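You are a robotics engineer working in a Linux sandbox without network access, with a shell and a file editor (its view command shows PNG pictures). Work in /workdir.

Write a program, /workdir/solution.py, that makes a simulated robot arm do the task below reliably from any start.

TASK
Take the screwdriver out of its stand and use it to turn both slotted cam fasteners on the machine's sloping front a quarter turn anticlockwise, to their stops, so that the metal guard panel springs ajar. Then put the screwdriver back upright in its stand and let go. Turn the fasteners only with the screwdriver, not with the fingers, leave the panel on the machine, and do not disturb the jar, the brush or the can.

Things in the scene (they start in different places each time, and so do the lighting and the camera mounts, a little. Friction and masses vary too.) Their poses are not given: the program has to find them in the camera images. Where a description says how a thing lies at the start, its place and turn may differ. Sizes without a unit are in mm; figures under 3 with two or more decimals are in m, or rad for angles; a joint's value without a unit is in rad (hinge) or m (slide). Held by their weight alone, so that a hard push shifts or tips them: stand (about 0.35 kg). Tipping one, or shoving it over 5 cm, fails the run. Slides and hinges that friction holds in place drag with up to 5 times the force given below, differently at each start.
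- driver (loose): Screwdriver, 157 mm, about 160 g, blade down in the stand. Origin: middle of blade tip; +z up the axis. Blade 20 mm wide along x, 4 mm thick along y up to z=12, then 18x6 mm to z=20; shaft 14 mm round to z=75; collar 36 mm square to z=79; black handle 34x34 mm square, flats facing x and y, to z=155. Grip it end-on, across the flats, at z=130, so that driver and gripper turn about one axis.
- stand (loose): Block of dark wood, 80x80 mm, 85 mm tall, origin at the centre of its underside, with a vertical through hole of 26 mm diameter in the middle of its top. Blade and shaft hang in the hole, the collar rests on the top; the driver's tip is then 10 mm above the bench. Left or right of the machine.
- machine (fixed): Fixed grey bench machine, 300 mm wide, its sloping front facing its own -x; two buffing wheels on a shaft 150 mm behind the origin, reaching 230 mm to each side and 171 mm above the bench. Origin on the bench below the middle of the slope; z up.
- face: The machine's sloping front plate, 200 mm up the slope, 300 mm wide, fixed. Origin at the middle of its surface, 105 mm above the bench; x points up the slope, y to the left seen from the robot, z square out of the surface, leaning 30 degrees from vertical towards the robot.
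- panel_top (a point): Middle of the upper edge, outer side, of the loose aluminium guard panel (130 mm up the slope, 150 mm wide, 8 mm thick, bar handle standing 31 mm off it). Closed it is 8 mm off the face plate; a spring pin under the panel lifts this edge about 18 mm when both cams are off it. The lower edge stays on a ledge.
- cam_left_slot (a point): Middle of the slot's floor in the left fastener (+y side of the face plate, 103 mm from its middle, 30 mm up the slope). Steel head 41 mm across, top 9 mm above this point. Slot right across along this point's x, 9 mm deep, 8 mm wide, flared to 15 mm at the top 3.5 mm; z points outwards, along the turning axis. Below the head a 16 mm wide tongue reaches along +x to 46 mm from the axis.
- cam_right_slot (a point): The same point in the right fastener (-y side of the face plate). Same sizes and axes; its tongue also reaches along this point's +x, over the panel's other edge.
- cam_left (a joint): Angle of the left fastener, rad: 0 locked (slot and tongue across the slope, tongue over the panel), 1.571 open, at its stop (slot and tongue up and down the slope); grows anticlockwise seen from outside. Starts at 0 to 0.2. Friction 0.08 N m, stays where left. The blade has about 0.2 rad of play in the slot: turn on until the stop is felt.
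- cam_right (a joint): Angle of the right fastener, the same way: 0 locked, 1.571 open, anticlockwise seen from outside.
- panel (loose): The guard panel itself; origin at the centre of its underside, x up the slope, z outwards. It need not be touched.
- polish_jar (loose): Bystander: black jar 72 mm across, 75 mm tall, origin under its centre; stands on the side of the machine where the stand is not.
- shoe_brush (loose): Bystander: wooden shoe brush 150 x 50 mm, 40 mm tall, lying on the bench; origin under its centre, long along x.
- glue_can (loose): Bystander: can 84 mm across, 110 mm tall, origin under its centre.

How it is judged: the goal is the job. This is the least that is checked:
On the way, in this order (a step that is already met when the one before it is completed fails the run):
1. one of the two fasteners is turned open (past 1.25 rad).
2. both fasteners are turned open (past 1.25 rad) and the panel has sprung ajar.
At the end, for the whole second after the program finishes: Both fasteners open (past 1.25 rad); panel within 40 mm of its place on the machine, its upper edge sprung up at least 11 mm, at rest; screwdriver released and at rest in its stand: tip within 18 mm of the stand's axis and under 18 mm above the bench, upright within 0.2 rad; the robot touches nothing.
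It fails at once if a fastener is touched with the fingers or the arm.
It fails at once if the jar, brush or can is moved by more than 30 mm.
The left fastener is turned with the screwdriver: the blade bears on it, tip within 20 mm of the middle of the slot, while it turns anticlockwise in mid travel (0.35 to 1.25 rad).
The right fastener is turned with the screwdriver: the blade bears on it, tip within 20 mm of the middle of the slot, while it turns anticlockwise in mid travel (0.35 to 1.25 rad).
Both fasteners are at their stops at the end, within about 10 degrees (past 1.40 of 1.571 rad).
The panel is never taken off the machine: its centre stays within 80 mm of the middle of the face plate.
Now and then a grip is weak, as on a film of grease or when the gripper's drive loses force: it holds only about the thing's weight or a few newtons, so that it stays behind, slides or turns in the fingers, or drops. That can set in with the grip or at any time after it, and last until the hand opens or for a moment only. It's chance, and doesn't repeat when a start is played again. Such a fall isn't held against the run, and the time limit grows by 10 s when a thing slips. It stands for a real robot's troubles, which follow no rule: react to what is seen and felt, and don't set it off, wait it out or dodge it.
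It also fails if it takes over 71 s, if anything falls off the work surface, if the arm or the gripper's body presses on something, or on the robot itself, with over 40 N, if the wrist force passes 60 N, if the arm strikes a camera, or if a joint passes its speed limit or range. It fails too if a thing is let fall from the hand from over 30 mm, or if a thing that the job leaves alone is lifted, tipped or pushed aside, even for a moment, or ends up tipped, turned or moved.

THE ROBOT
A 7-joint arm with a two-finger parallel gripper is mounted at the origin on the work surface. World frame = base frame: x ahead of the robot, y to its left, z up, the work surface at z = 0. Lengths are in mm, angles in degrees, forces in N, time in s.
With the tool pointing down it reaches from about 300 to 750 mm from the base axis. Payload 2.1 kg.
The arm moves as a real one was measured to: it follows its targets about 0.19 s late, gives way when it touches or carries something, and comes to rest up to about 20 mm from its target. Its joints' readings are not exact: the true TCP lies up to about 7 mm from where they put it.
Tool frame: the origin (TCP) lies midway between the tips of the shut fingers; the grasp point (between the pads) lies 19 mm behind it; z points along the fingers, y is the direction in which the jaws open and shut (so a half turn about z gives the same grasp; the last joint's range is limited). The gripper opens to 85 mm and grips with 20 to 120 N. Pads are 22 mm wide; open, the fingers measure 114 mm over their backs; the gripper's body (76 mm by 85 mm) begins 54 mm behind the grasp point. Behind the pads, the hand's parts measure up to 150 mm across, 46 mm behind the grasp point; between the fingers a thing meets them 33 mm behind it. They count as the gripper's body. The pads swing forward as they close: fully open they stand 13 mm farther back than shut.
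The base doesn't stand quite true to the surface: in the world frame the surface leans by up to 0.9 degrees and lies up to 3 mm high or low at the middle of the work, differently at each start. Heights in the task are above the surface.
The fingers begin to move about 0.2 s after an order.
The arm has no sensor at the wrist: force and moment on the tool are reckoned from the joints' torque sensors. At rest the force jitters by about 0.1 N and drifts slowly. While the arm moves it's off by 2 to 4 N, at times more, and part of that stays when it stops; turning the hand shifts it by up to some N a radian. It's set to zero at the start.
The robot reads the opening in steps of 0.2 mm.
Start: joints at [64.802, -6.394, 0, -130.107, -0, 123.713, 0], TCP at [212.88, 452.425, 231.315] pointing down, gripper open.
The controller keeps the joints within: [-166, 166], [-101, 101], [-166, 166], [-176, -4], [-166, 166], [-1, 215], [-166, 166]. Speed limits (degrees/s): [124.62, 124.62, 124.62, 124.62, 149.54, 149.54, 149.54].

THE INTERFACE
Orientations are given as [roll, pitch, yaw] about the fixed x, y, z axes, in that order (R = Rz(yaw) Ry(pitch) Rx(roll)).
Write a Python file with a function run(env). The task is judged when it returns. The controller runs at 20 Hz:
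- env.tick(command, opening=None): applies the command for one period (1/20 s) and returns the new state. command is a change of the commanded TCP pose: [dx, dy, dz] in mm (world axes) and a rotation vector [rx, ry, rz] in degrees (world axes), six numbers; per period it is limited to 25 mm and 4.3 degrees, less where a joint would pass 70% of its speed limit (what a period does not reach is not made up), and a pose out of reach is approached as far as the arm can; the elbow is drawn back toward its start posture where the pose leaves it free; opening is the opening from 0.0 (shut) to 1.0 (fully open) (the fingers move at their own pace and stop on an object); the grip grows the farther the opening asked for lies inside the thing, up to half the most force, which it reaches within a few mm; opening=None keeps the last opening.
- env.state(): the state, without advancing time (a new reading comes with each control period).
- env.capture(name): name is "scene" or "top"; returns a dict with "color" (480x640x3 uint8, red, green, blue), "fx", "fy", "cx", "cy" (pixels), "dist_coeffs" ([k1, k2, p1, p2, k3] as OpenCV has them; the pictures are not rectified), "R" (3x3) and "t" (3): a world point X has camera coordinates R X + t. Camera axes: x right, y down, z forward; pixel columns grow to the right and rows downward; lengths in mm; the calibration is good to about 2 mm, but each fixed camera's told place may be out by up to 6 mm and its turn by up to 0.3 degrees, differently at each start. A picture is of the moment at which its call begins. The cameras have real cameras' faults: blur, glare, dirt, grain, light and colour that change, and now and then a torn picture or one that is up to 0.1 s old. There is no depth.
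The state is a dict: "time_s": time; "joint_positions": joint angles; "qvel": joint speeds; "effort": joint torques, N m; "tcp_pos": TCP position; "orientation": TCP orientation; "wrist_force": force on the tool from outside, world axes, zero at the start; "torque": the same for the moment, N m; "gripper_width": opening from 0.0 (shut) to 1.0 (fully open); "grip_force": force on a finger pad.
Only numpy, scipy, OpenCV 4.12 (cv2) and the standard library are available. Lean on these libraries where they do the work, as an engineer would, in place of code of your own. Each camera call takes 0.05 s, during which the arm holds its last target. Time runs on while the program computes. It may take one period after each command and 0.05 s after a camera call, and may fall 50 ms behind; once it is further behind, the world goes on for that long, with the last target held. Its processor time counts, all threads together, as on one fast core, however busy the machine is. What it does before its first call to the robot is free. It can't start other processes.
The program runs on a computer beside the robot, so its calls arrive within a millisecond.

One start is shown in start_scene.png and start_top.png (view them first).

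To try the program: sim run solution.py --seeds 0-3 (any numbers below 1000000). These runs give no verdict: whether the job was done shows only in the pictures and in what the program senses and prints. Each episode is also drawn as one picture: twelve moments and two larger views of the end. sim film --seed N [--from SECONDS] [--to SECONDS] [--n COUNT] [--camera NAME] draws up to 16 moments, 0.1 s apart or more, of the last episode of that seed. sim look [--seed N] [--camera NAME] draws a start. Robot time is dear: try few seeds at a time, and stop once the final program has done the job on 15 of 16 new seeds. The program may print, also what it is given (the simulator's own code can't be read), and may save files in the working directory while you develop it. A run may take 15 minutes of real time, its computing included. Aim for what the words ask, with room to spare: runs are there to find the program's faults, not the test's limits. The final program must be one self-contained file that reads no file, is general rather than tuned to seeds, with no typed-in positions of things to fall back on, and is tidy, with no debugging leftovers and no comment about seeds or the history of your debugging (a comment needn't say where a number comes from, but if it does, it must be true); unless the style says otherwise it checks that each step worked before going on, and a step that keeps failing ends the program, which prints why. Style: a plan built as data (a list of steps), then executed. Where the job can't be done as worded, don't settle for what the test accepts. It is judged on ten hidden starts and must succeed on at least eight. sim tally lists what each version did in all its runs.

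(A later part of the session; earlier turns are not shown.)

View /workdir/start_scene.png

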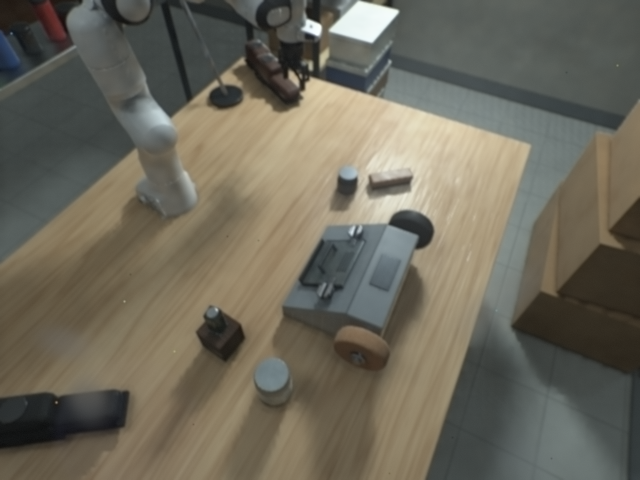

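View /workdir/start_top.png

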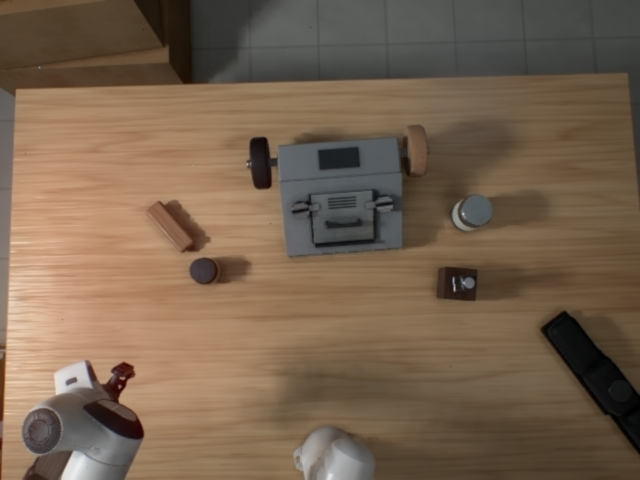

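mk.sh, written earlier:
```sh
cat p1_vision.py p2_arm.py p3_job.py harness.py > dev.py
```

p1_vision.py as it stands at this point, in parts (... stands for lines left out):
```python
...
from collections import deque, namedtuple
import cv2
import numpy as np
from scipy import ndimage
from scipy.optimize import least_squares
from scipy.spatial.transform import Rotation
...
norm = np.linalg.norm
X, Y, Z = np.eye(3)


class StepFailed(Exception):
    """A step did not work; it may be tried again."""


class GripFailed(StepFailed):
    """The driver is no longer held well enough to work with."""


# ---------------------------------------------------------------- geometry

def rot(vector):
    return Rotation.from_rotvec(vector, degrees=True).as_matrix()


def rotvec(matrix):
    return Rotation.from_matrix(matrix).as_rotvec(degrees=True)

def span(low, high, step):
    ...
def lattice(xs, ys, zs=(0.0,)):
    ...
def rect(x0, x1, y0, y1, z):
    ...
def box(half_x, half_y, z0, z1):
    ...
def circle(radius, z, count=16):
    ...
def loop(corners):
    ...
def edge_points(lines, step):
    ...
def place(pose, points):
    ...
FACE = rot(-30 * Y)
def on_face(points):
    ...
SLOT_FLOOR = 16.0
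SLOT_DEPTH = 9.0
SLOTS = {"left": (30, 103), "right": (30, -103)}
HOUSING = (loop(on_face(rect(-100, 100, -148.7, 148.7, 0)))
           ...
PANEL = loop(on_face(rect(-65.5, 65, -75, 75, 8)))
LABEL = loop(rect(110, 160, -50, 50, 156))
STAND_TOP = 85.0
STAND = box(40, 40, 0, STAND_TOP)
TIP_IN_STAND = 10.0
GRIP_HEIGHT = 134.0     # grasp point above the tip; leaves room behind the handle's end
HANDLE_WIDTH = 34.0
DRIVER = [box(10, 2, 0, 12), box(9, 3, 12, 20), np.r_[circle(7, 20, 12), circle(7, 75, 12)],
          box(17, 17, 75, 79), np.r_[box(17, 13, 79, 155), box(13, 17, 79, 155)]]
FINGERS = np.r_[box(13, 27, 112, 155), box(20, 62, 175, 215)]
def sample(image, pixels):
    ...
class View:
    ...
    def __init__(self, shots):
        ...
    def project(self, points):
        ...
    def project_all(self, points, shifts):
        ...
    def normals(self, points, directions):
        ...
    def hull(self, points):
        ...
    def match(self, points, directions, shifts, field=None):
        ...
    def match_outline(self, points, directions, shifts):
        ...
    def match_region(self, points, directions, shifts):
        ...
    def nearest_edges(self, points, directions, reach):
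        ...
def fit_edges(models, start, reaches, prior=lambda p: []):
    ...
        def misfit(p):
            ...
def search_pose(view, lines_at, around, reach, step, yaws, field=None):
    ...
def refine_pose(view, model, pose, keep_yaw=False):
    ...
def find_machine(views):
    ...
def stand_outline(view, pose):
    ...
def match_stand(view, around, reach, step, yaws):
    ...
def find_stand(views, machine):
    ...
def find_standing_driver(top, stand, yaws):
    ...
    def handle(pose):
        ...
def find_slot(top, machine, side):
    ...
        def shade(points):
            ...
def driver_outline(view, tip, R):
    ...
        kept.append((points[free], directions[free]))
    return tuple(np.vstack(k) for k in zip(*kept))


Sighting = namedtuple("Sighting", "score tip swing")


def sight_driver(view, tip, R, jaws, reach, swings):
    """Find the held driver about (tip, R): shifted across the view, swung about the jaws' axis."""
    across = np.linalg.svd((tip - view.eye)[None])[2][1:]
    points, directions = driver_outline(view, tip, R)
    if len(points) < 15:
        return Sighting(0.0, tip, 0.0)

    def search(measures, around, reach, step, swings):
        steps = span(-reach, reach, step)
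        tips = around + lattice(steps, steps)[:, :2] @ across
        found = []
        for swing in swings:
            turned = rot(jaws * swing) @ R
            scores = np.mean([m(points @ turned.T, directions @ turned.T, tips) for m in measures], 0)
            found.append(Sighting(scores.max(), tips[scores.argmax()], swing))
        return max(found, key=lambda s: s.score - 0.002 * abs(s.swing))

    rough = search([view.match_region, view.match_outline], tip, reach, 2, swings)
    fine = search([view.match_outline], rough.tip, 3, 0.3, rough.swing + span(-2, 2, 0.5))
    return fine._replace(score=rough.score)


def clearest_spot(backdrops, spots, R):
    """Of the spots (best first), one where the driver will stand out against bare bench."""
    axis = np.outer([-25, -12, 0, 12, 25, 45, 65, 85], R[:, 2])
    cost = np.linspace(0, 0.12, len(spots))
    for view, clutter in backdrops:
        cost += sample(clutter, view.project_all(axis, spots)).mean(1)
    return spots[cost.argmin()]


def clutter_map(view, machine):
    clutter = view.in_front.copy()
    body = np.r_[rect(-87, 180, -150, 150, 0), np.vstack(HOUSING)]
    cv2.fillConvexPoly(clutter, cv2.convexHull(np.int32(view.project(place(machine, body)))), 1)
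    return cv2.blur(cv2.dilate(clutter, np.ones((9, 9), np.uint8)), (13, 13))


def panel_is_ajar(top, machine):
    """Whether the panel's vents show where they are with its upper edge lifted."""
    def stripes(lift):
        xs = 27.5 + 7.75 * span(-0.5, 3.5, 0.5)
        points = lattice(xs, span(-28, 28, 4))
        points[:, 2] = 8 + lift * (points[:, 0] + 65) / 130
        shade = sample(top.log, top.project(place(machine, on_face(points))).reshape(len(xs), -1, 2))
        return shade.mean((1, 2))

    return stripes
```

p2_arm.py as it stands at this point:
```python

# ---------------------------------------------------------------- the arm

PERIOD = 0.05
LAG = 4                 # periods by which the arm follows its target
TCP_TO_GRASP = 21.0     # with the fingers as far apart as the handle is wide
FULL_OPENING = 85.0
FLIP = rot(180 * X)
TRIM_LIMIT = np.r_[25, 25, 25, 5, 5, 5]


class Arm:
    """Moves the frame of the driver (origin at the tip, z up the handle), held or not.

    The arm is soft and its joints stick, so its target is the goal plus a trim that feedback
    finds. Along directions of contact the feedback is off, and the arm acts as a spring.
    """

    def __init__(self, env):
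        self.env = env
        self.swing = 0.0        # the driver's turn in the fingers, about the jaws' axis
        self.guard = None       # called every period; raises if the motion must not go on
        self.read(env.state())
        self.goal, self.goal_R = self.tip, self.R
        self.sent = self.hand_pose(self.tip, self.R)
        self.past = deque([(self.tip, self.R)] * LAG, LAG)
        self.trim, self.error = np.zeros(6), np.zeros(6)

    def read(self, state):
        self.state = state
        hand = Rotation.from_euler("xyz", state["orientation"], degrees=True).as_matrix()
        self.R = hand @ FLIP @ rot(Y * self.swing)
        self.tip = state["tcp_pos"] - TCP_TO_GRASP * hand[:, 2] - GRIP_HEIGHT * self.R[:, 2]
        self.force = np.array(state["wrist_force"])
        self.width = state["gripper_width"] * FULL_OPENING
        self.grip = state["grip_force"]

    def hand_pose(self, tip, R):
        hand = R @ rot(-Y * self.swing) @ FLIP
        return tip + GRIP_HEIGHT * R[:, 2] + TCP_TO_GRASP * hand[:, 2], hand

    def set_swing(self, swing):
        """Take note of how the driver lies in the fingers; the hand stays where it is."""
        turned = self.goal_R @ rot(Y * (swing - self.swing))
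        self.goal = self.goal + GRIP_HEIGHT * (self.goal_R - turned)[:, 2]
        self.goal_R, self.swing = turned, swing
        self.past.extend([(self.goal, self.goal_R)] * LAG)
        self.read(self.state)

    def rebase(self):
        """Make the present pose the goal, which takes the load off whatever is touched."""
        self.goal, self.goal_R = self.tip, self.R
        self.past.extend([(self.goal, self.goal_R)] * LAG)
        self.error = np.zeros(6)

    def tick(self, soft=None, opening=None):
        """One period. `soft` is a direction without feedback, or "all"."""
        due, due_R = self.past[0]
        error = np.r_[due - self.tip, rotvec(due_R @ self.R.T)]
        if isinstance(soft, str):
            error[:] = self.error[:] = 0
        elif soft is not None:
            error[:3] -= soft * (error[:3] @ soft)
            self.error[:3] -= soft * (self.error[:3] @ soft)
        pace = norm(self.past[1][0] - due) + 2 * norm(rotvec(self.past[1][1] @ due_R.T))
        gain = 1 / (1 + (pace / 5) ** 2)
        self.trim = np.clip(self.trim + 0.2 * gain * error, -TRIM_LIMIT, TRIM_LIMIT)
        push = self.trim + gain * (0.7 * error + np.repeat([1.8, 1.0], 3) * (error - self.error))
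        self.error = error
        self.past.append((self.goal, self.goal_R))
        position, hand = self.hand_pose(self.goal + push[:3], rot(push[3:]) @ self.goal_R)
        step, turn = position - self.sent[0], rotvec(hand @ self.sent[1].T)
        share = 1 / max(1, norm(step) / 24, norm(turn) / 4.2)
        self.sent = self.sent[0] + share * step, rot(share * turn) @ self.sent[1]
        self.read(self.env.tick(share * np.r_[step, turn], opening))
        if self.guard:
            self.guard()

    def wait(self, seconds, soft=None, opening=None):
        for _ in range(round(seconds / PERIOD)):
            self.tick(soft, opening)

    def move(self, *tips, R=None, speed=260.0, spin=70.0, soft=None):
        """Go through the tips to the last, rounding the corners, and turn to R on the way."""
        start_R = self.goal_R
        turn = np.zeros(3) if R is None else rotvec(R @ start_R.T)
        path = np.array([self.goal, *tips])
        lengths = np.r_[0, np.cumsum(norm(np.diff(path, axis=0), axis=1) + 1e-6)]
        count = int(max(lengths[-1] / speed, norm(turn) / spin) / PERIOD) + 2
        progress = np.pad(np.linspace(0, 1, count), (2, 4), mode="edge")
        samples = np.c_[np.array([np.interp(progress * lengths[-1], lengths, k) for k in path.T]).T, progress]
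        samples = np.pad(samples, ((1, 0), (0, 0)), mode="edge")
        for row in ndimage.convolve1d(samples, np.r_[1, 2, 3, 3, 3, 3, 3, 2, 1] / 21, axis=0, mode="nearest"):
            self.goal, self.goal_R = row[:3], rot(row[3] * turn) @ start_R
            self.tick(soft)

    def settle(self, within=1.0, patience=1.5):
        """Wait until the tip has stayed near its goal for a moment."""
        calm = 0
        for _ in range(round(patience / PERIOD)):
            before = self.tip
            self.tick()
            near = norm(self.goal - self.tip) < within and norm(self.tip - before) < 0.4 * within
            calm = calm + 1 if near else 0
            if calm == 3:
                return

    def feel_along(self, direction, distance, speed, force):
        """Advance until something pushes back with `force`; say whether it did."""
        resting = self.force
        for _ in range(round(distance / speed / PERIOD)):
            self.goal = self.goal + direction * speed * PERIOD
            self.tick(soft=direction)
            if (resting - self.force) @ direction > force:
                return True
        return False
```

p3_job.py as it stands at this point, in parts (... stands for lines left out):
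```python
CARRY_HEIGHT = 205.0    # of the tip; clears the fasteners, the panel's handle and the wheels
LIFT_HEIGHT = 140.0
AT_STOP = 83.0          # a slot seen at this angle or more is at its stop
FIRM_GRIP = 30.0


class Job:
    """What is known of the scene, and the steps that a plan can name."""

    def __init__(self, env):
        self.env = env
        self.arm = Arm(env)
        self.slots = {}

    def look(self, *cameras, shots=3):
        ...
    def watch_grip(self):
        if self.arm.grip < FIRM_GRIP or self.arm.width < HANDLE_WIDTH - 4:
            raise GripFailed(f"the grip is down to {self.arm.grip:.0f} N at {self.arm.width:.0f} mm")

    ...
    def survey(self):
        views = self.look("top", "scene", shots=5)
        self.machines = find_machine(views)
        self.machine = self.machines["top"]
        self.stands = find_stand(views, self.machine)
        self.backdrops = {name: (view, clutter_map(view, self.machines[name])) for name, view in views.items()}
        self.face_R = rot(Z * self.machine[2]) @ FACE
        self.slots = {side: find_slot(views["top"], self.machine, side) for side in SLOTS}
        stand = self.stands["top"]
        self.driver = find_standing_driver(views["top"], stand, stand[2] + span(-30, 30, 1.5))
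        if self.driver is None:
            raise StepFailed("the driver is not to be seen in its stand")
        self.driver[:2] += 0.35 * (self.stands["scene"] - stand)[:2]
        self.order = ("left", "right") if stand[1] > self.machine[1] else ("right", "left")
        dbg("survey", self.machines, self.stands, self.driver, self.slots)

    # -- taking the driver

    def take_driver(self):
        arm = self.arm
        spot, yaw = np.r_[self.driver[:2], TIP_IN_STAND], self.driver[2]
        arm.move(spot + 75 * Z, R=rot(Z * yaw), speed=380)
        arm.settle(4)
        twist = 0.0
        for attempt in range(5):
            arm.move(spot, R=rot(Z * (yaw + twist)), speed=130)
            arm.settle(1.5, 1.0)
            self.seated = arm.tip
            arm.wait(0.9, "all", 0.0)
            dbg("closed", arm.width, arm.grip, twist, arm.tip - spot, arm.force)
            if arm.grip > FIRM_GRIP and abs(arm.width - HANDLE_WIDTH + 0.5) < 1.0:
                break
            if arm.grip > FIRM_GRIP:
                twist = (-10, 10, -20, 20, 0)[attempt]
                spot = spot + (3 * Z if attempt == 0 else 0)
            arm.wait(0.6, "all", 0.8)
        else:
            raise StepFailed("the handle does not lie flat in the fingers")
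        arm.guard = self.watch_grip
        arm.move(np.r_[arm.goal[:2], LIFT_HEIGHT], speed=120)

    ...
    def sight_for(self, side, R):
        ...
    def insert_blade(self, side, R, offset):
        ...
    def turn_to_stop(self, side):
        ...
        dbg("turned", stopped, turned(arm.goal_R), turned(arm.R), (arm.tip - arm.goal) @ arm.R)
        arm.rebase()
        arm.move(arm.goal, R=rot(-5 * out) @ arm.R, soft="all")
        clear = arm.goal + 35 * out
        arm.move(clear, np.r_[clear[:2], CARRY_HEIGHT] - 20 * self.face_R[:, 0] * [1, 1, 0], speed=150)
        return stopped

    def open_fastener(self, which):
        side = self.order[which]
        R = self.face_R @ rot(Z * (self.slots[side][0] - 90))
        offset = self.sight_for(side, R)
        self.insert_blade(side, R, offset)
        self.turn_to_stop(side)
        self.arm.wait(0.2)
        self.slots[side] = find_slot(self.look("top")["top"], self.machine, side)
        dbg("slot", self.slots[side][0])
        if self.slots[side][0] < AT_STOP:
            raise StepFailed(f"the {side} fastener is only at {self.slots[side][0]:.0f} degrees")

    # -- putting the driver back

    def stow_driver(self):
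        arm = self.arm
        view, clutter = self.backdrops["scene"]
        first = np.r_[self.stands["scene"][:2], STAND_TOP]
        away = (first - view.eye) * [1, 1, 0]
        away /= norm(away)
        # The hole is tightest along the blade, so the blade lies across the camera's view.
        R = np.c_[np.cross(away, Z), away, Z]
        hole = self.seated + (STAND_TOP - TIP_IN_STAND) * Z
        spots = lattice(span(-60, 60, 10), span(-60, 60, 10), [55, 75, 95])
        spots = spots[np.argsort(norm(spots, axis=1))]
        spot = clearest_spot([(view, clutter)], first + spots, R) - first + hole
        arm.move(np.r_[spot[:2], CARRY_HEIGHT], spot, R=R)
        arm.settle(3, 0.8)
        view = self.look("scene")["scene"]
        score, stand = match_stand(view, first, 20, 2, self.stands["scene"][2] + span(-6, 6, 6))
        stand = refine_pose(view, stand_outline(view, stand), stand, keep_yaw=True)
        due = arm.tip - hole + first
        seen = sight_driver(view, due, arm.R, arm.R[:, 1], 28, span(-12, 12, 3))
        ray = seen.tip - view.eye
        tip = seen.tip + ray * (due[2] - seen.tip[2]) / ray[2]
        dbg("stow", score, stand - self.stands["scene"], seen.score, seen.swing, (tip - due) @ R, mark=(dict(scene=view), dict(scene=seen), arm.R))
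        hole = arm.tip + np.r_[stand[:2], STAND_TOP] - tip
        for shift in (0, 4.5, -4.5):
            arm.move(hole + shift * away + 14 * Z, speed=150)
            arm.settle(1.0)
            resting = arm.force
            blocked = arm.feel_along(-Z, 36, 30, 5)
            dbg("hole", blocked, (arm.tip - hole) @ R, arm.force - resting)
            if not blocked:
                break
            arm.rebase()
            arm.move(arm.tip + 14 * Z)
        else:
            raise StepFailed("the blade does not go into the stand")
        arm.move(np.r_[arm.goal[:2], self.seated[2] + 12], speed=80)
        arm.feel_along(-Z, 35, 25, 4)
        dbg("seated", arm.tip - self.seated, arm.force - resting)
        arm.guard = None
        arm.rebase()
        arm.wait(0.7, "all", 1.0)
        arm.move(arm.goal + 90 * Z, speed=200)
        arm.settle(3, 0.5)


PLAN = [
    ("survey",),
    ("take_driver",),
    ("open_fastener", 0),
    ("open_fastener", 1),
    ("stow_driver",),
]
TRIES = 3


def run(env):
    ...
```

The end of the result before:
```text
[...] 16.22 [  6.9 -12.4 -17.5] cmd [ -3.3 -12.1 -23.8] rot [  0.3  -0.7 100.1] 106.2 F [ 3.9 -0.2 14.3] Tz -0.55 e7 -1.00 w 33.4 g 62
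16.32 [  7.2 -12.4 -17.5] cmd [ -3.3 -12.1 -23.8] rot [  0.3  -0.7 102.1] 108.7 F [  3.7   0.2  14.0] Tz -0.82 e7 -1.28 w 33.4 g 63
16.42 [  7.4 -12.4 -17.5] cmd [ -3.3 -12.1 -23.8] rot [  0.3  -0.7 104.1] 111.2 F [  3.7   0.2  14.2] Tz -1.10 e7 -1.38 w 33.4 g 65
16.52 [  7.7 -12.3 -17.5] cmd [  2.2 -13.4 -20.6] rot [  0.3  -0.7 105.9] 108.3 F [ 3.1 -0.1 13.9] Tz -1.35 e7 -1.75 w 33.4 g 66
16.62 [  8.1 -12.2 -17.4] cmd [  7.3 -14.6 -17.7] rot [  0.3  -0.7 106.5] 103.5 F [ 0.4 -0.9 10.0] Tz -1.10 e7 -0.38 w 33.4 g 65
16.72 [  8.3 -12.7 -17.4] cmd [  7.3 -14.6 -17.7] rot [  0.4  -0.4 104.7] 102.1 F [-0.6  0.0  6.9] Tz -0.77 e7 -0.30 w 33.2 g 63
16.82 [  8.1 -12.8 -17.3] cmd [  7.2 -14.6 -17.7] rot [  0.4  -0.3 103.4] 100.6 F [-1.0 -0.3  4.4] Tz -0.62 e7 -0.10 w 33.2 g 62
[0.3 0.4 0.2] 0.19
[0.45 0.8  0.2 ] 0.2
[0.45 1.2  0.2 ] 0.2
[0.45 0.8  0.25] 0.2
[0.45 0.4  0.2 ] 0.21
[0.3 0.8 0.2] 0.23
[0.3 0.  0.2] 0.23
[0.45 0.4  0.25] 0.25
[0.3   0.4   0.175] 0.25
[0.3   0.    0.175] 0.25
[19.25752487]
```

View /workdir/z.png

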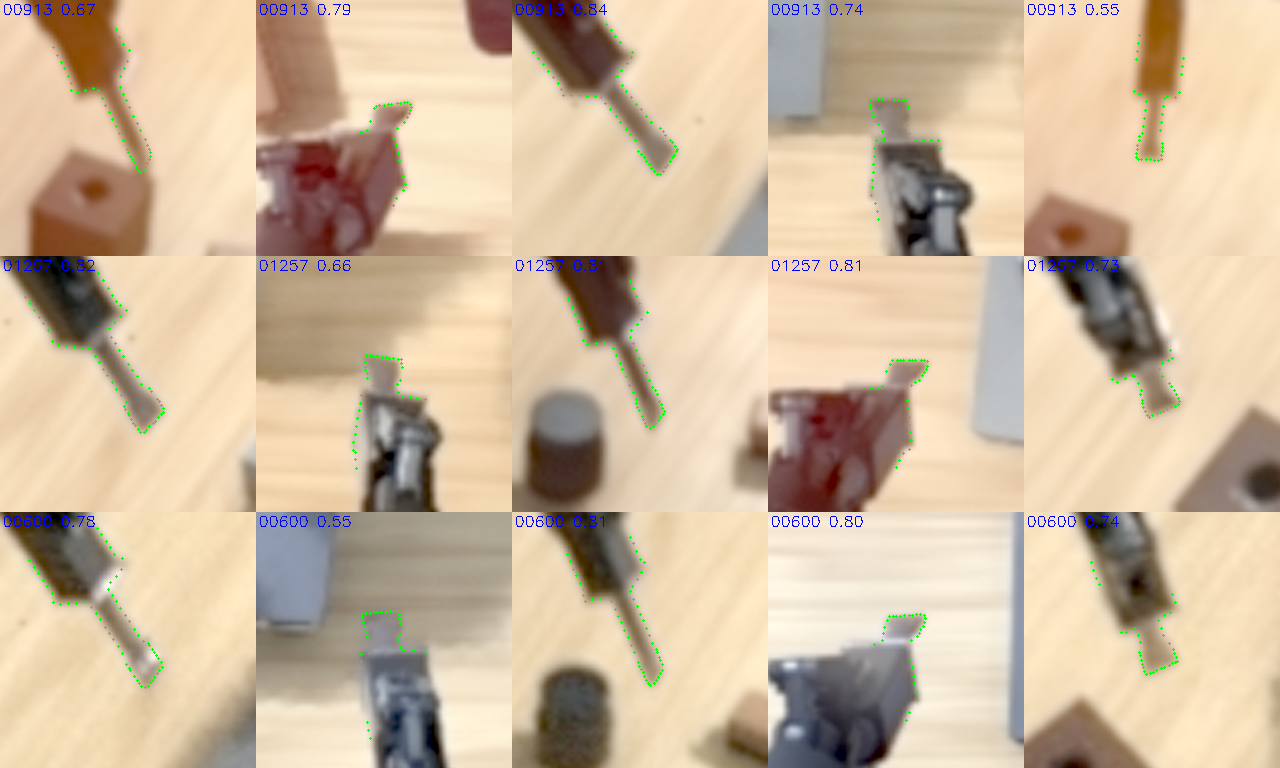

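```bash
cd /workdir; python3 - <<'E'
s=open('p1_vision.py').read()
a=s.index('def sight_driver');b=s.index('def clearest_spot')
s=s[:a]+'''def sight_driver(view, tip, R, jaws, reach, swings):
    """Find the held driver about (tip, R): shifted across the view, swung about the jaws' axis."""
    across = np.linalg.svd((tip - view.eye)[None])[2][1:]
    outlines = {}

    def search(measures, around, reach, step, swing):
        shape = 15 * round(swing / 15)
        if shape not in outlines:
            outlines[shape] = driver_outline(view, tip, rot(jaws * shape) @ R)
        points, directions = (k @ (rot(jaws * swing) @ R).T for k in outlines[shape])
        if len(points) < 15:
            return Sighting(0.0, around, swing)
        tips = around + lattice(span(-reach, reach, step), span(-reach, reach, step))[:, :2] @ across
        scores = np.mean([measure(points, directions, tips) for measure in measures], 0)
        return Sighting(scores.max(), tips[scores.argmax()], swing)

    swung = lambda swing: tip + GRIP_HEIGHT * (R - rot(jaws * swing) @ R)[:, 2]
    merit = lambda sighting: sighting.score - 0.002 * abs(sighting.swing)
    rough = max((search([view.match_region, view.match_outline], swung(swing), reach, 2, swing)
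                 for swing in swings), key=merit)
    fine = max((search([view.match_outline], rough.tip, 3, 0.3, rough.swing + more)
                for more in span(-2, 2, 0.5)), key=merit)
    return fine._replace(score=rough.score)


'''+s[b:]
a=s.index('def panel_is_ajar')
s=s[:a]+'''def panel_lift(closed, now, machine):
    """How far the panel's upper edge has risen between two top views, by its vents and rim."""
    xs, ys = span(12, 68, 1), span(-45, 45, 1.5)

    def patch(view, lift):
        points = lattice(xs + 65, ys, [8.0]) @ rot(-Y * np.degrees(lift / 130)).T - 65 * X
        pixels = view.project(place(machine, on_face(points))).reshape(len(xs), len(ys), 2)
        shade = sample(view.log, pixels).mean(2)
        return (shade - cv2.GaussianBlur(shade, (0, 0), 8)).ravel()

    lifts, before = span(0, 28, 1), patch(closed, 0)
    return lifts[np.argmax([np.corrcoef(before, patch(now, lift))[0, 1] for lift in lifts])]

'''
s=s.replace('''    """The driver is no longer held well enough to work with."""
''','''    """The driver is no longer held well enough to work with."""


class Dropped(StepFailed):
    """The driver is no longer in the hand."""
''')
open('p1_vision.py','w').write(s)

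s=open('p2_arm.py').read()
s=s.replace('''self.trim + 0.2 * gain * error''','''self.trim + 0.19 * gain * error''')
s=s.replace('''gain * (0.7 * error + np.repeat([1.8, 1.0], 3) * (error - self.error))''','''gain * (0.35 * error + 0.5 * (error - self.error))''')
a=s.index('    def feel_along')
s=s[:a]+'''    def feel_along(self, direction, distances, speeds, force):
        """Advance until stopped by at least `force`, and say whether that happened.

        The speeds hold at the distances; the last distance is the farthest to go.
        """
        resting, gone = self.force, 0.0
        trail = deque([self.tip @ direction], 4)
        while gone < distances[-1]:
            speed = np.interp(gone, distances, speeds)
            step = speed * PERIOD * np.interp(norm(self.error[:3]), [2, 5], [1, 0.5])
            self.goal, gone = self.goal + step * direction, gone + step
            self.tick(soft=direction)
            trail.append(self.tip @ direction)
            pushed = (resting - self.force) @ direction
            if pushed > 2 * force or (pushed > force and trail[-1] - trail[0] < 1.0):
                return True
        return False

'''
s=s.replace('''        self.grip = state["grip_force"]
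''','''        self.grip = state["grip_force"]
        self.twist = state["effort"][6]
''')
open('p2_arm.py','w').write(s)
E
cat > p3_job.py <<'E'

# ---------------------------------------------------------------- the job

CARRY_HEIGHT = 205.0    # of the tip; clears the fasteners, the panel's handle and the wheels
LIFT_HEIGHT = 135.0
AT_STOP = 83.0          # a slot seen at this angle or more is at its stop
STOP_TORQUE = 0.5       # N m over the torque of turning
FIRM_GRIP = 30.0
SEEN = 0.4              # least score of a sighting


class Job:
    """What is known of the scene, and the steps that a plan can name."""

    def __init__(self, env):
        self.env = env
        self.arm = Arm(env)
        self.misses = dict.fromkeys(SLOTS, 0)
        self.crosswise = False

    def look(self, *cameras, shots=3):
        views = {name: View([self.env.capture(name) for _ in range(shots)]) for name in cameras}
        self.arm.read(self.env.state())
        return views

    def watch_held(self):
        if self.arm.width < HANDLE_WIDTH - 6:
            raise Dropped("the driver has slipped out of the fingers")

    def watch_grip(self):
        self.watch_held()
        if self.arm.grip < FIRM_GRIP:
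            raise GripFailed(f"the grip is down to {self.arm.grip:.0f} N")

    # -- looking

    def survey(self):
        views = self.look("top", "scene", shots=5)
        self.machines = find_machine(views)
        self.machine = self.machines["top"]
        self.face_R = rot(Z * self.machine[2]) @ FACE
        self.slots = {side: find_slot(views["top"], self.machine, side) for side in SLOTS}
        self.backdrops = {name: (view, clutter_map(view, self.machines[name])) for name, view in views.items()}
        self.stands = find_stand(views, self.machine)
        stand = self.stands["top"]
        self.driver = find_standing_driver(views["top"], stand, stand[2] + span(-30, 30, 1.5))
        if self.driver is None:
            raise StepFailed("the driver is not to be seen in its stand")
        self.driver[:2] += 0.35 * (self.stands["scene"] - stand)[:2]
        sides = ("left", "right") if stand[1] > self.machine[1] else ("right", "left")
        self.sides = dict(zip(("nearer", "farther"), sides))
        dbg("survey", self.machine, stand, self.driver, [float(a) for a, _ in self.slots.values()])

    def check_panel(self):
        lift = panel_lift(self.backdrops["top"][0], self.look("top")["top"], self.machine)
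        dbg("panel", lift)
        if lift < 9:
            raise StepFailed(f"the panel has risen only {lift:.0f} mm")

    # -- taking the driver

    def take_driver(self):
        arm = self.arm
        arm.guard = None
        arm.set_swing(0.0)
        spot, yaw = np.r_[self.driver[:2], TIP_IN_STAND], self.driver[2]
        if arm.width < FULL_OPENING - 20:
            arm.wait(0.7, "all", 1.0)
        if norm(arm.tip - spot) > 45:
            arm.move(spot + 75 * Z, R=rot(Z * yaw), speed=380)
            arm.settle(5, 0.8)
        twists = iter((-11, 11, -22, 22, 0))
        twist = 0
        for _ in range(6):
            arm.move(spot, R=rot(Z * (yaw + twist)), speed=130)
            arm.settle(2, 1.0)
            arm.wait(0.95, "all", 0.0)
            dbg("closed", arm.width, arm.grip, twist, arm.tip - spot, arm.force)
            if arm.width < HANDLE_WIDTH - 6:
                raise Dropped("the fingers closed on nothing")
            if arm.grip > FIRM_GRIP:
                if arm.width < HANDLE_WIDTH + 0.4:
                    break
                # Too wide: the handle is askew, or its end is against the knuckles.
                twist = next(twists, 0)
                spot[2] = TIP_IN_STAND + 4
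            arm.wait(0.6, "all", 0.8)
        else:
            raise StepFailed("the handle cannot be gripped firmly across its flats")
        self.driver[2] = yaw + twist
        self.seated = arm.tip
        arm.guard = self.watch_grip
        try:
            arm.move(np.r_[arm.goal[:2], LIFT_HEIGHT], speed=110)
        except GripFailed as trouble:
            if arm.tip[2] > STAND_TOP - 20:
                raise
            arm.guard = None
            arm.rebase()
            arm.move(self.seated + 3 * Z, speed=120)
            arm.wait(0.7, "all", 1.0)
            raise StepFailed(f"{trouble}; the driver is back in its stand") from None

    # -- turning a fastener

    def sight_beside(self, side, R):
        """Hold the driver over bare bench by a fastener; return seen tip minus reckoned tip."""
        arm = self.arm
        sign = np.sign(SLOTS[side][1])
        spots = place(self.machine, lattice(span(-90, 40, 10), sign * span(150, 280, 10), [CARRY_HEIGHT, 240]))
        spots = spots[norm((spots + 440 * R[:, 2])[:, :2], axis=1) > 270]   # else the arm folds up
        spots = spots[np.argsort(norm(spots - place(self.machine, self.slots[side][1]), axis=1))]
        spot = clearest_spot(self.backdrops.values(), spots, R)
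        arm.move(*self.over_machine(spot), spot, R=R)
        arm.settle(4, 0.8)
        views = self.look("scene", "top")
        jaws = arm.R[:, 1]
        top = sight_driver(views["top"], arm.tip, arm.R, jaws, 28, span(-12, 12, 4))
        offset = np.r_[(self.machines["scene"] - self.machine)[:2], 0]
        scene = sight_driver(views["scene"], arm.tip + offset, arm.R, jaws, 28, [top.swing])
        rays = np.c_[top.tip - views["top"].eye, views["scene"].eye - scene.tip]
        along = np.linalg.lstsq(rays, scene.tip - offset - top.tip, rcond=None)[0]
        gap = norm(scene.tip - offset - top.tip - rays @ along)
        error = top.tip + along[0] * rays[:, 0] - arm.tip
        across = sight_driver(views["top"], arm.tip, arm.R @ rot(90 * Z), jaws, 28, [top.swing])
        dbg("sight", side, top.score, across.score, scene.score, top.swing, error @ arm.R, gap, mark=(views, dict(top=top, scene=scene), arm.R))
        if across.score > max(SEEN, top.score + 0.08):
            self.crosswise = True
            raise GripFailed("the blade lies crosswise in the hand")
        if min(top.score, scene.score) < SEEN or gap > 11:
            raise GripFailed("the driver is not where the hand should hold it")
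        if abs(top.swing) > 7 or error @ arm.R[:, 2] < -18:
            raise GripFailed("the driver has moved in the fingers")
        return error

    def over_machine(self, target):
        """A waypoint above the machine's face, if the way to the target crosses it."""
        over = place(self.machine, np.r_[5, 0, CARRY_HEIGHT])
        left = self.face_R[:, 1]
        return [over] if ((self.arm.goal - over) @ left) * ((target - over) @ left) < 0 else []

    def insert_blade(self, side, R, error):
        arm, out = self.arm, self.face_R[:, 2]
        mouth = place(self.machine, self.slots[side][1]) + (SLOT_DEPTH - 3) * out
        mouth += (0, 4, -4)[self.misses[side] % 3] * R[:, 1]
        # Coming down the top camera's line of sight, an error in depth does no harm.
        ray = self.backdrops["top"][0].eye - mouth
        ray /= norm(ray)
        arm.move(mouth - error + 42 * ray, R=R, speed=200)
        arm.settle(4, 0.5)
        resting = arm.force
        if not arm.feel_along(-ray, [15, 28, 75], [50, 26, 26], 5.5):
            raise StepFailed(f"the blade does not meet the {side} fastener")
        dbg("touch", (arm.tip + error - mouth) @ R + 6 * Z, (arm.force - resting) @ R)
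        arm.goal = arm.goal - 2 * out
        arm.wait(0.15, "all")

    def turn_to_stop(self, angle):
        """Turn the blade on from the slot's angle, and say whether the stop was felt."""
        arm, out = self.arm, self.face_R[:, 2]
        start, turning = angle, []
        while angle < 128:
            step = PERIOD * np.interp(angle, [start, start + 8, 85, 100], [20, 60, 60, 25]) if start < 75 else PERIOD * 25
            arm.goal_R, angle = rot(out * step) @ arm.goal_R, angle + step
            arm.tick("all")
            turning.append(-arm.twist)
            if angle > max(100, start + 15) and min(turning[-2:]) > np.median(turning[-24:]) + STOP_TORQUE:
                dbg("stop", angle, (arm.tip - arm.goal) @ arm.R, np.array(turning[-30::2]))
                return True
        dbg("no stop", np.array(turning[-30::2]))
        return False

    def withdraw(self, ease):
        """Take the load off the blade, turning it back by `ease`, and lift it clear."""
        arm, out = self.arm, self.face_R[:, 2]
        arm.rebase()
        if ease:
            arm.move(arm.goal, R=rot(-ease * out) @ arm.R, soft="all")
        clear = arm.goal + 30 * out
        arm.move(clear, np.r_[clear[:2] + 20 * self.face_R[:2, 0], max(CARRY_HEIGHT, clear[2])], speed=150)

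    def open_fastener(self, which):
        side = self.sides[which]
        angle = self.slots[side][0]
        R = self.face_R @ rot(Z * (angle - 90))
        error = self.sight_beside(side, R)
        try:
            self.insert_blade(side, R, error)
            felt = self.turn_to_stop(angle)
        except StepFailed:
            self.arm.guard = None
            self.withdraw(0)
            raise
        finally:
            self.arm.guard = self.watch_held
        self.withdraw(8)
        self.arm.wait(0.15)
        self.slots[side] = find_slot(self.look("top")["top"], self.machine, side)
        dbg("slot", self.slots[side][0])
        self.arm.guard = self.watch_grip
        if self.slots[side][0] < (AT_STOP - 3 if felt else AT_STOP + 3):
            self.misses[side] += self.slots[side][0] < angle + 15
            raise StepFailed(f"the {side} fastener is only at {self.slots[side][0]:.0f} degrees")

    # -- putting the driver back

    def stow_driver(self):
        arm = self.arm
        arm.guard = self.watch_held
        view, clutter = self.backdrops["scene"]
        first = np.r_[self.stands["scene"][:2], STAND_TOP]
        away = (first - view.eye) * [1, 1, 0]
        away /= norm(away)
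        # The hole is tightest along the blade, so the blade lies across the camera's view.
        R = np.c_[np.cross(away, Z), away, Z]
        hole = self.seated + (STAND_TOP - TIP_IN_STAND) * Z
        spots = lattice(span(-60, 60, 10), span(-60, 60, 10), [60, 80, 100])
        spots = spots[np.argsort(norm(spots, axis=1))]
        spot = clearest_spot([(view, clutter)], first + spots, R) - first + hole
        high = [np.r_[spot[:2], CARRY_HEIGHT]] if norm(arm.goal - spot) > 120 else []
        arm.move(*self.over_machine(spot), *high, spot, R=R)
        for _ in range(3):
            arm.settle(4, 0.8)
            view = self.look("scene")["scene"]
            due = arm.tip - hole + first
            blade = arm.R @ rot(90 * Z * self.crosswise)
            seen = sight_driver(view, due, blade, arm.R[:, 1], 28, span(-9, 9, 3))
            if seen.score < SEEN + 0.1 or abs(seen.swing) > 8:
                seen = sight_driver(view, due - 10 * Z, blade, arm.R[:, 1], 36, span(-64, 64, 4))
            dbg("stow sight", seen.score, seen.swing, mark=(dict(scene=view), dict(scene=seen), arm.R))
            if seen.score < SEEN - 0.1:
                raise StepFailed("the driver is not to be seen in the hand")
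            if abs(seen.swing) < 3:
                break
            arm.set_swing(arm.swing + seen.swing)
            arm.move(spot, R=R)
        score, stand = match_stand(view, first, 30, 2, self.stands["scene"][2] + span(-6, 6, 6))
        stand = np.r_[refine_pose(view, stand_outline(view, stand), stand, keep_yaw=True)[:2], STAND_TOP]
        # One camera gives only a line for the tip; its height is known unless the driver has slid.
        ray = seen.tip - view.eye
        at_height = lambda z: seen.tip + ray * (z - seen.tip[2]) / ray[2]
        tip = at_height(due[2])
        if abs((tip - due) @ away) > 14:
            tip = seen.tip + ray * ((due - seen.tip) @ away) / (ray @ away)
        dbg("stow", score, stand - first, (tip - due) @ R)
        sighted, start = arm.tip, 42.0
        for shift in (0, 4, -4, 8, -8):
            hole = sighted + stand - tip
            arm.move(hole + shift * away + start * Z, speed=150)
            arm.settle(3, 0.6)
            resting = arm.force
            touched = arm.feel_along(-Z, start + np.r_[-28, -16, 12, 24, 55, 70, 105], [50, 28, 28, 70, 70, 28, 28], 4.5)
            dbg("hole", touched, (arm.tip - hole) @ R, arm.force - resting)
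            arm.rebase()
            if touched and hole[2] - arm.tip[2] > 52:
                break
            if touched and abs(hole[2] - arm.tip[2]) < 25:
                tip = at_height(STAND_TOP + sighted[2] - arm.tip[2])
            start = 20.0
            arm.move(np.r_[arm.tip[:2], (sighted + stand - tip)[2] + start], speed=120)
        else:
            arm.move(spot)
            raise StepFailed("the blade does not go into the stand")
        arm.guard = None
        arm.wait(0.7, "all", 1.0)
        yaw = rotvec(R)[2] - 90 * self.crosswise
        self.driver = np.r_[self.driver[:2] + (stand - first)[:2], yaw]
        self.stands["scene"][:2] = stand[:2]
        self.crosswise = False

    def stand_clear(self):
        self.arm.move(self.arm.goal + 90 * Z, speed=200)
        self.arm.settle(5, 0.5)

    def find_driver(self):
        self.arm.guard = None
        self.arm.wait(2)
        self.look("top", "scene")
        raise SystemError("dropped")


PLAN = [
    ("survey",),
    ("take_driver",),
    ("open_fastener", "nearer"),
    ("open_fastener", "farther"),
    ("stow_driver",),
    ("stand_clear",),
    ("check_panel",),
]
REMEDIES = {
    GripFailed: [("stow_driver",), ("take_driver",)],
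    Dropped: [("find_driver",), ("take_driver",)],
}
TRIES = 4


def run(env):
    job = Job(env)
    steps, failures = deque(PLAN), dict()
    while steps:
        step = steps.popleft()
        try:
            getattr(job, step[0])(*step[1:])
        except StepFailed as trouble:
            dbg(f"{' '.join(step)}: {trouble}")
            failures[step] = failures.get(step, 0) + 1
            if failures[step] == TRIES:
                print(f"giving up: {' '.join(step)} keeps failing")
                return
            remedy = REMEDIES.get(type(trouble), [])
            steps.extendleft(reversed(remedy + ([] if remedy[-1:] == [step] else [step])))
E
sh mk.sh; sim run dev.py --seeds 0-2;  sim run dev.py --seeds 6-9
```

```text
seed 0: ran (53.48 s, 0.47 s of it while the program computed)
  peaks (forces smoothed over 0.04 s; joint_speed as a share of its limit): {'wrist_N': 21.33, 'joint_speed': 0.57}
  printed:
      0.0 survey [595.6 -45.  -11.4] [513.2 347.  -28.6] [509.6 351.4 -27.1] [11.0, 11.0]
      6.0 closed 33.16 61.57 0 [ 0.4 -0.6  0.3] [ 4.2 -8.2 -1.2]
      9.3 sight left 0.81 0.45 0.8 0.0 [ 3.2 -0.3 11.4] 2.01
     13.2 touch [0.  2.3 7.7] [0.1 2.3 5.6]
     15.8 stop 120.01 [-2.9 -8.4 12.9] [1.4 1.5 1.3 1.3 1.2 1.2 1.1 1.1 1.  1.  1.  1.  0.9 1.2 1.6]
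     17.5 open_fastener nearer: the left slot is not to be seen
     19.8 sight left 0.81 0.47 0.81 0.5 [ 1.9 -1.2 10. ] 2.19
     23.3 touch [ 1.   3.5 15.3] [ 2.1 -1.2  6.2]
     26.3 no stop [0.9 0.8 0.8 0.7 0.6 0.6 0.8 0.6 0.7 0.6 0.7 0.7 0.6 0.6 0.6]
     27.9 slot 90.5
     30.3 sight right 0.56 0.5 0.82 1.0 [1.3 1.  7.3] 0.08
     34.1 touch [0.6 1.9 1.7] [ 0.1 -1.1 12.4]
     36.8 stop 120.01 [ 2.7 -6.7 11.7] [1.2 1.3 1.2 1.1 1.1 0.9 0.9 0.9 0.9 0.9 0.8 0.8 1.  1.2 1.6]
     38.5 slot 99.5
     42.2 stow sight 0.75 0.0
     42.2 stow 0.89 [1.9 1.2 0. ] [ 9.6 -0.  16.4]
     45.1 hole True [ 4.8  1.5 16.3] [-0.8 -2.3  5.3]
     49.9 hole True [  0.2   4.7 -75.3] [-1.9 -0.8  9.7]
     52.0 panel 16.0
    rec 00038152
seed 1: stopped at 56.28 s: the program stopped with an error, or used up its computing time (56.28 s, 0.48 s of it while the program computed)
  peaks (forces smoothed over 0.04 s; joint_speed as a share of its limit): {'wrist_N': 5.18, 'joint_speed': 0.65}
  printed:
    Traceback (most recent call last):
      File "/workdir/dev.py", line 850, in run
        tag='%08d'%(abs(_REC['shots'][0][2]['t'][0])*1e5); print('rec',tag); _pk.dump(_REC,open(f'/workdir/data/r_{tag}.pkl','wb'))
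                                                                             ~~~~~~~~^^^^^^^^^^^^^^^^^^^^^^^^^^^^^^^^^^^^^^^^^^^^^^
    OSError: [Errno 27] File too large
      0.0 survey [586.5 102.5  10.1] [420.1 335.9  -3.9] [425.7 332.1  -3.9] [2.0, 0.5]
      5.5 closed 35.02 57.79 0 [-1.6  1.2  0.5] [-4.9  3.1 -0.5]
      7.9 closed 33.39 59.31 -11 [1.1 1.5 0.6] [-4.7  2.6 -1.8]
     11.2 sight left 0.81 0.29 0.69 8.0 [-4.1 -8.4 10.9] 0.68
     11.2 open_fastener nearer: the driver has moved in the fingers
     14.3 stow sight 0.78 0.0
     14.3 stow 0.86 [-0.2 -0.6  0. ] [ 2.7 11.3  0. ]
     19.5 hole True [  1.4   0.4 -75.8] [ 1.9 -2.5  5.5]
     22.3 closed 33.39 59.91 0 [0.9 1.2 0.1] [-2.6 -3.2  1.1]
     26.6 sight left 0.81 0.29 0.71 8.0 [-5.2 -9.8 13.7] 0.67
     26.6 open_fastener nearer: the driver has moved in the fingers
     29.7 stow sight 0.76 0.5
     29.7 stow 0.87 [2.5 4.4 0. ] [ 2.6 10.9  0. ]
     34.9 hole True [  1.9   0.7 -75.1] [-1.8 -1.4  4.8]
     37.3 closed 33.16 60.04 0 [1.7 1.5 2.2] [-4.1 -1.2  1.1]
     41.2 sight left 0.8 0.34 0.7 8.0 [-5.2 -9.  12. ] 0.93
     41.2 open_fastener nearer: the driver has moved in the fingers
     44.3 stow sight 0.77 0.5
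     44.3 stow 0.87 [0.  2.2 0. ] [2.4 9.1 0. ]
     49.5 hole True [  2.1   0.4 -75. ] [ 0.7 -1.3  5.5]
     52.1 closed 33.39 59.76 0 [-0.6 -0.3 -0.1] [-1.5 -1.1  2.1]
     56.0 sight left 0.78 0.32 0.71 8.0 [-2.  -9.2 15.2] 1.12
     56.0 open_fastener nearer: the driver has moved in the fingers
    giving up: open_fastener nearer keeps failing
    rec 02041727
seed 2: ran (41.1 s, 0.45 s of it while the program computed)
  peaks (forces smoothed over 0.04 s; joint_speed as a share of its limit): {'wrist_N': 12.02, 'joint_speed': 0.64}
  printed:
      0.0 survey [587.6 -32.7  -9.7] [ 435.2 -265.7  -15.6] [ 431.9 -266.1  -29.1] [8.0, 2.0]
      6.6 closed 33.16 59.95 0 [4.  0.1 0.9] [-1.8 -1.9 -0.1]
     10.0 sight right 0.66 0.53 0.83 0.0 [-4.   2.3 -0.8] 4.99
     13.8 touch [0.8 0.9 1. ] [ 0.1 -0.2  6.9]
     16.5 stop 118.76 [11.2 -0.2 12.4] [1.  0.9 0.9 0.7 0.7 0.8 0.7 0.7 0.7 0.7 0.7 0.7 0.8 1.1 1.3]
     18.2 slot 99.5
     20.8 sight left 0.82 0.44 0.79 0.5 [-4.3 -0.5 -4.1] 2.34
     24.6 touch [-0.6 -0.1  0.2] [-0.4  0.3  9.3]
     27.2 stop 116.26 [ 8.6 -1.2 13.2] [0.8 0.8 0.7 0.6 0.4 0.6 0.7 0.7 0.6 0.7 0.6 0.8 0.7 0.8 1.2]
     28.8 slot 83.0
     32.0 stow sight 0.71 0.0
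     32.0 stow 0.8 [-0.1  0.1  0. ] [ 8.1 -1.9  0. ]
     37.5 hole True [  0.3  -0.8 -75.5] [1.6 1.7 5.1]
     39.6 panel 18.0
    rec 01272902
seed 0 drawn, picture: /workdir/pics/film_24_0.png
seed 1 drawn, picture: /workdir/pics/film_24_1.png
seed 2 drawn, picture: /workdir/pics/film_24_2.png
3 run
seed 6: stopped at 55.73 s: the program stopped with an error, or used up its computing time (55.73 s, 0.63 s of it while the program computed)
  peaks (forces smoothed over 0.04 s; joint_speed as a share of its limit): {'wrist_N': 5.68, 'joint_speed': 0.62}
  printed:
    Traceback (most recent call last):
      File "/workdir/dev.py", line 850, in run
        tag='%08d'%(abs(_REC['shots'][0][2]['t'][0])*1e5); print('rec',tag); _pk.dump(_REC,open(f'/workdir/data/r_{tag}.pkl','wb'))
                                                                             ~~~~~~~~^^^^^^^^^^^^^^^^^^^^^^^^^^^^^^^^^^^^^^^^^^^^^^
    OSError: [Errno 27] File too large
      0.0 survey [586.2  40.4  -2.9] [448.4 327.2  12.7] [447.  329.7  15.7] [11.0, 3.5]
      5.6 closed 33.39 59.22 0 [-1.2  1.2  0.3] [ 1.  -3.9 -0.4]
      9.5 sight left 0.84 0.32 0.76 8.0 [ 4.5 -4.8 18.5] 0.63
      9.5 open_fastener nearer: the driver has moved in the fingers
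     12.6 stow sight 0.69 0.0
     12.6 stow 0.77 [-0.1  0.2  0. ] [ 1.2 11.6  0. ]
     17.9 hole True [  1.6   0.5 -75.2] [-1.2  1.1  4.9]
     21.1 closed 33.16 61.3 0 [ 1.5  1.7 -0.3] [ 2.1 -1.4  1.5]
     25.1 sight left 0.83 0.31 0.76 8.0 [ 4.1 -4.4 19.6] 0.3
     25.1 open_fastener nearer: the driver has moved in the fingers
     28.2 stow sight 0.71 0.5
     28.2 stow 0.77 [-0.2  0.9  0. ] [ 2.5 12.6  0. ]
     33.5 hole True [  1.1   1.  -75.2] [-0.7  0.1  4.8]
     36.6 closed 33.16 60.34 0 [ 2.3  1.1 -0.2] [-0.6 -1.5 -0.1]
     40.6 sight left 0.8 0.31 0.75 8.0 [ 1.5 -5.2 17.1] 0.08
     40.6 open_fastener nearer: the driver has moved in the fingers
     43.7 stow sight 0.71 0.5
     43.7 stow 0.77 [-0.3  0.6  0. ] [ 2.3 12.   0. ]
     48.9 hole True [  1.1   1.  -75.1] [-3.5  1.   4.5]
     51.4 closed 33.16 62.89 0 [-0.2  1.8  0.8] [ 1.6 -0.3 -2.6]
     55.4 sight left 0.82 0.3 0.74 8.0 [ 3.9 -5.2 17.5] 0.23
     55.4 open_fastener nearer: the driver has moved in the fingers
    giving up: open_fastener nearer keeps failing
    rec 01145972
seed 7: stopped at 60.38 s: the program stopped with an error, or used up its computing time (60.38 s, 0.48 s of it while the program computed)
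  peaks (forces smoothed over 0.04 s; joint_speed as a share of its limit): {'wrist_N': 18.0, 'joint_speed': 0.7}
  printed:
    Traceback (most recent call last):
      File "/workdir/dev.py", line 850, in run
        tag='%08d'%(abs(_REC['shots'][0][2]['t'][0])*1e5); print('rec',tag); _pk.dump(_REC,open(f'/workdir/data/r_{tag}.pkl','wb'))
                                                                             ~~~~~~~~^^^^^^^^^^^^^^^^^^^^^^^^^^^^^^^^^^^^^^^^^^^^^^
    OSError: [Errno 27] File too large
      0.0 survey [610.    2.1  -6.5] [ 399.  -280.3  -15.9] [ 394.9 -279.7    5.1] [11.0, 8.0]
      6.6 closed 33.16 60.15 0 [ 4.1 -0.8  1.1] [-0.6 -1.1  0.4]
     10.8 sight right 0.66 0.52 0.83 1.5 [-4.7  1.1  1.8] 0.3
     14.9 touch [0.4 2.5 3.5] [ 1.5 -2.1  7. ]
     17.6 stop 120.01 [14.2 -0.7 16.9] [1.2 1.1 1.1 1.  1.  1.  0.9 0.9 0.9 0.9 0.9 0.9 0.9 1.1 1.6]
     19.2 slot 5.0
     19.2 open_fastener nearer: the right fastener is only at 5 degrees
     21.8 sight right 0.68 0.5 0.84 1.5 [-4.8 -0.1 -1.1] 2.48
     25.5 touch [0.3 1.8 9.7] [0.8 2.2 9.9]
     28.1 stop 116.26 [6.6 1.  5.4] [0.9 0.9 0.7 0.8 0.8 0.7 0.7 0.7 0.6 0.5 0.6 0.7 0.7 1.  1.2]
     29.7 slot 92.0
     32.3 sight left 0.84 0.47 0.8 2.0 [-7.7 -6.2 -1.7] 1.14
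     36.5 touch [-0.2  0.   2.5] [ 0.8 -1.3  7. ]
     39.1 stop 118.76 [11.  -1.3 17.3] [0.9 0.9 0.9 0.8 0.8 0.7 0.6 0.6 0.5 0.7 0.6 0.6 0.8 1.1 1.3]
     40.7 slot 74.0
     40.7 open_fastener farther: the left fastener is only at 74 degrees
     42.6 sight left 0.82 0.43 0.81 2.0 [-10.6   0.6  -0.6] 2.04
     46.8 touch [ 1.3 -2.7  3.5] [-2.9 -5.6  8.6]
     48.3 stop 117.51 [ 7.6 -6.7 16.2] [-0.4  0.2  0.8  0.8  0.6  0.6  0.5  0.5  0.5  0.5  0.6  0.7  1.   1.2]
     49.9 slot 90.5
     53.1 stow sight 0.74 0.0
     53.1 stow 0.91 [-0.7  1.2  0. ] [3.8 1.7 0. ]
     58.1 hole True [  0.2  -1.5 -75.5] [0.9 1.1 5.5]
     60.2 panel 16.0
    rec 00540285
seed 8: ran (40.63 s, 0.63 s of it while the program computed)
  peaks (forces smoothed over 0.04 s; joint_speed as a share of its limit): {'wrist_N': 15.49, 'joint_speed': 0.53}
  printed:
      0.0 survey [563.6  70.3   6.6] [359.2 350.5  -2.3] [362.2 351.4  14.2] [3.5, 6.5]
      5.3 closed 34.32 56.9 0 [-1.   0.1  0.7] [-1.   5.7  0.7]
      9.0 sight left 0.84 0.54 0.82 0.0 [ 7.4 -5.   6.8] 4.26
     12.7 touch [-1.1  2.   2.6] [1.  0.7 6.7]
     15.6 stop 123.14 [ 3.1 -8.1 14.1] [1.  1.  1.1 1.1 1.  1.  0.9 0.9 1.  1.  1.  1.1 1.  1.2 1.5]
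     17.3 slot 90.5
     19.7 sight right 0.77 0.6 0.84 0.5 [ 6.1 -3.3  5.7] 1.38
     23.9 touch [0.6 3.1 1.8] [-0.7  3.3  6. ]
     26.8 stop 124.39 [ 7.4 -7.6 15.1] [1.  1.  1.  0.9 0.9 1.  1.  0.9 1.  0.9 1.1 1.1 1.1 1.4 1.7]
     28.5 slot 99.5
     31.9 stow sight 0.69 -0.5
     31.9 stow 0.89 [ 0.7 -1.4  0. ] [0.4 1.1 0. ]
     37.1 hole True [  1.5   0.4 -75.1] [-0.4 -1.   6.3]
     39.1 panel 16.0
    rec 02873736
seed 9: stopped at 71.00 s: out of time (71.0 s, 0.88 s of it while the program computed)
  peaks (forces smoothed over 0.04 s; joint_speed as a share of its limit): {'wrist_N': 16.16, 'joint_speed': 0.55}
  printed:
    Traceback (most recent call last):
      File "/workdir/dev.py", line 848, in run
        try: _run(_ENV[0])
             ~~~~^^^^^^^^^
      File "/workdir/dev.py", line 822, in run
        getattr(job, step[0])(*step[1:])
        ~~~~~~~~~~~~~~~~~~~~~^^^^^^^^^^^
      File "/workdir/dev.py", line 573, in check_panel
        lift = panel_lift(self.backdrops["top"][0], self.look("top")["top"], self.machine)
                                                    ~~~~~~~~~^^^^^^^
      File "/workdir/dev.py", line 540, in look
        views = {name: View([self.env.capture(name) for _ in range(shots)]) for name in cameras}
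                             ~~~~~~~~~~~~~~~~^^^^^^
      File "/workdir/dev.py", line 844, in capture
        c=s.e.capture(n); _REC['shots'].append((s.t,n,c)); return c
    Over: ended
    
    During handling of the above exception, another exception occurred:
    
    Traceback (most recent call last):
      File "/workdir/dev.py", line 850, in run
        tag='%08d'%(abs(_REC['shots'][0][2]['t'][0])*1e5); print('rec',tag); _pk.dump(_REC,open(f'/workdir/data/r_{tag}.pkl','wb'))
                                                                             ~~~~~~~~^^^^^^^^^^^^^^^^^^^^^^^^^^^^^^^^^^^^^^^^^^^^^^
    OSError: [Errno 27] File too large
      0.0 survey [573.1 -70.7   6.5] [464.6 293.8 -34.4] [461.3 297.3 -14.9] [6.5, 11.0]
      6.0 closed 33.63 58.13 0 [-1.3  1.5  0.3] [-2.6 -1.9 -1.4]
      9.3 sight left 0.61 0.26 0.74 8.0 [-45.7 -15.4 -19.9] 4.9
      9.3 open_fastener nearer: the driver has moved in the fingers
     12.2 stow sight 0.75 0.0
     12.2 stow 0.89 [ 0.9 -0.5  0. ] [6.1 7.6 0. ]
     17.4 hole True [  1.5  -0.8 -74.9] [ 0.1 -0.6  5.3]
     20.5 closed 33.16 59.57 0 [ 1.3  1.  -0.7] [-1.7 -2.7 -2.1]
     24.2 sight left 0.6 0.25 0.78 8.0 [-44.8 -13.7 -13.2] 1.0
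     24.2 open_fastener nearer: the driver has moved in the fingers
     27.2 stow sight 0.75 0.5
     27.2 stow 0.89 [-0.2  0.2  0. ] [0.2 8.1 0. ]
     32.6 hole True [  1.3   0.2 -75.2] [-1.4 -0.7  5.4]
     35.0 closed 33.16 59.69 0 [1.6 1.5 0. ] [-1.8 -2.6 -4.7]
     38.8 sight left 0.61 0.45 0.79 0.5 [-7.8  3.   4.8] 0.86
     42.6 touch [-0.2 -0.   5. ] [-0.8 -4.2 14.8]
     45.2 stop 116.89 [11.5  2.5 11.4] [0.3 0.1 0.3 0.3 0.2 0.1 0.3 0.2 0.2 0.4 0.3 0.5 0.4 0.7 0.9]
     46.8 slot 99.5
     49.1 sight right 0.62 0.55 0.79 1.0 [-10.5   5.1  -2.5] 0.09
     53.1 touch [ 1.   1.8 -0.8] [0.5 1.7 6.9]
     55.6 stop 116.26 [20.1  6.1 14.8] [0.5 0.3 0.3 0.5 0.5 0.4 0.3 0.3 0.4 0.3 0.4 0.4 0.3 0.4 0.9]
     57.2 slot 87.5
     60.8 stow sight 0.76 0.5
     60.8 stow 0.89 [-0.2  0.1  0. ] [ 1.9 12.7  0. ]
     64.4 hole True [-0.8  1.  -0.9] [-3.7 -1.8  5. ]
     68.9 hole True [  1.    5.  -74.6] [-0.1 -0.3  5.1]
    rec 01765308
seed 6 drawn, picture: /workdir/pics/film_28_6.png
seed 7 drawn, picture: /workdir/pics/film_28_7.png
seed 8 drawn, picture: /workdir/pics/film_28_8.png
seed 9 drawn, picture: /workdir/pics/film_28_9.png
4 run
```

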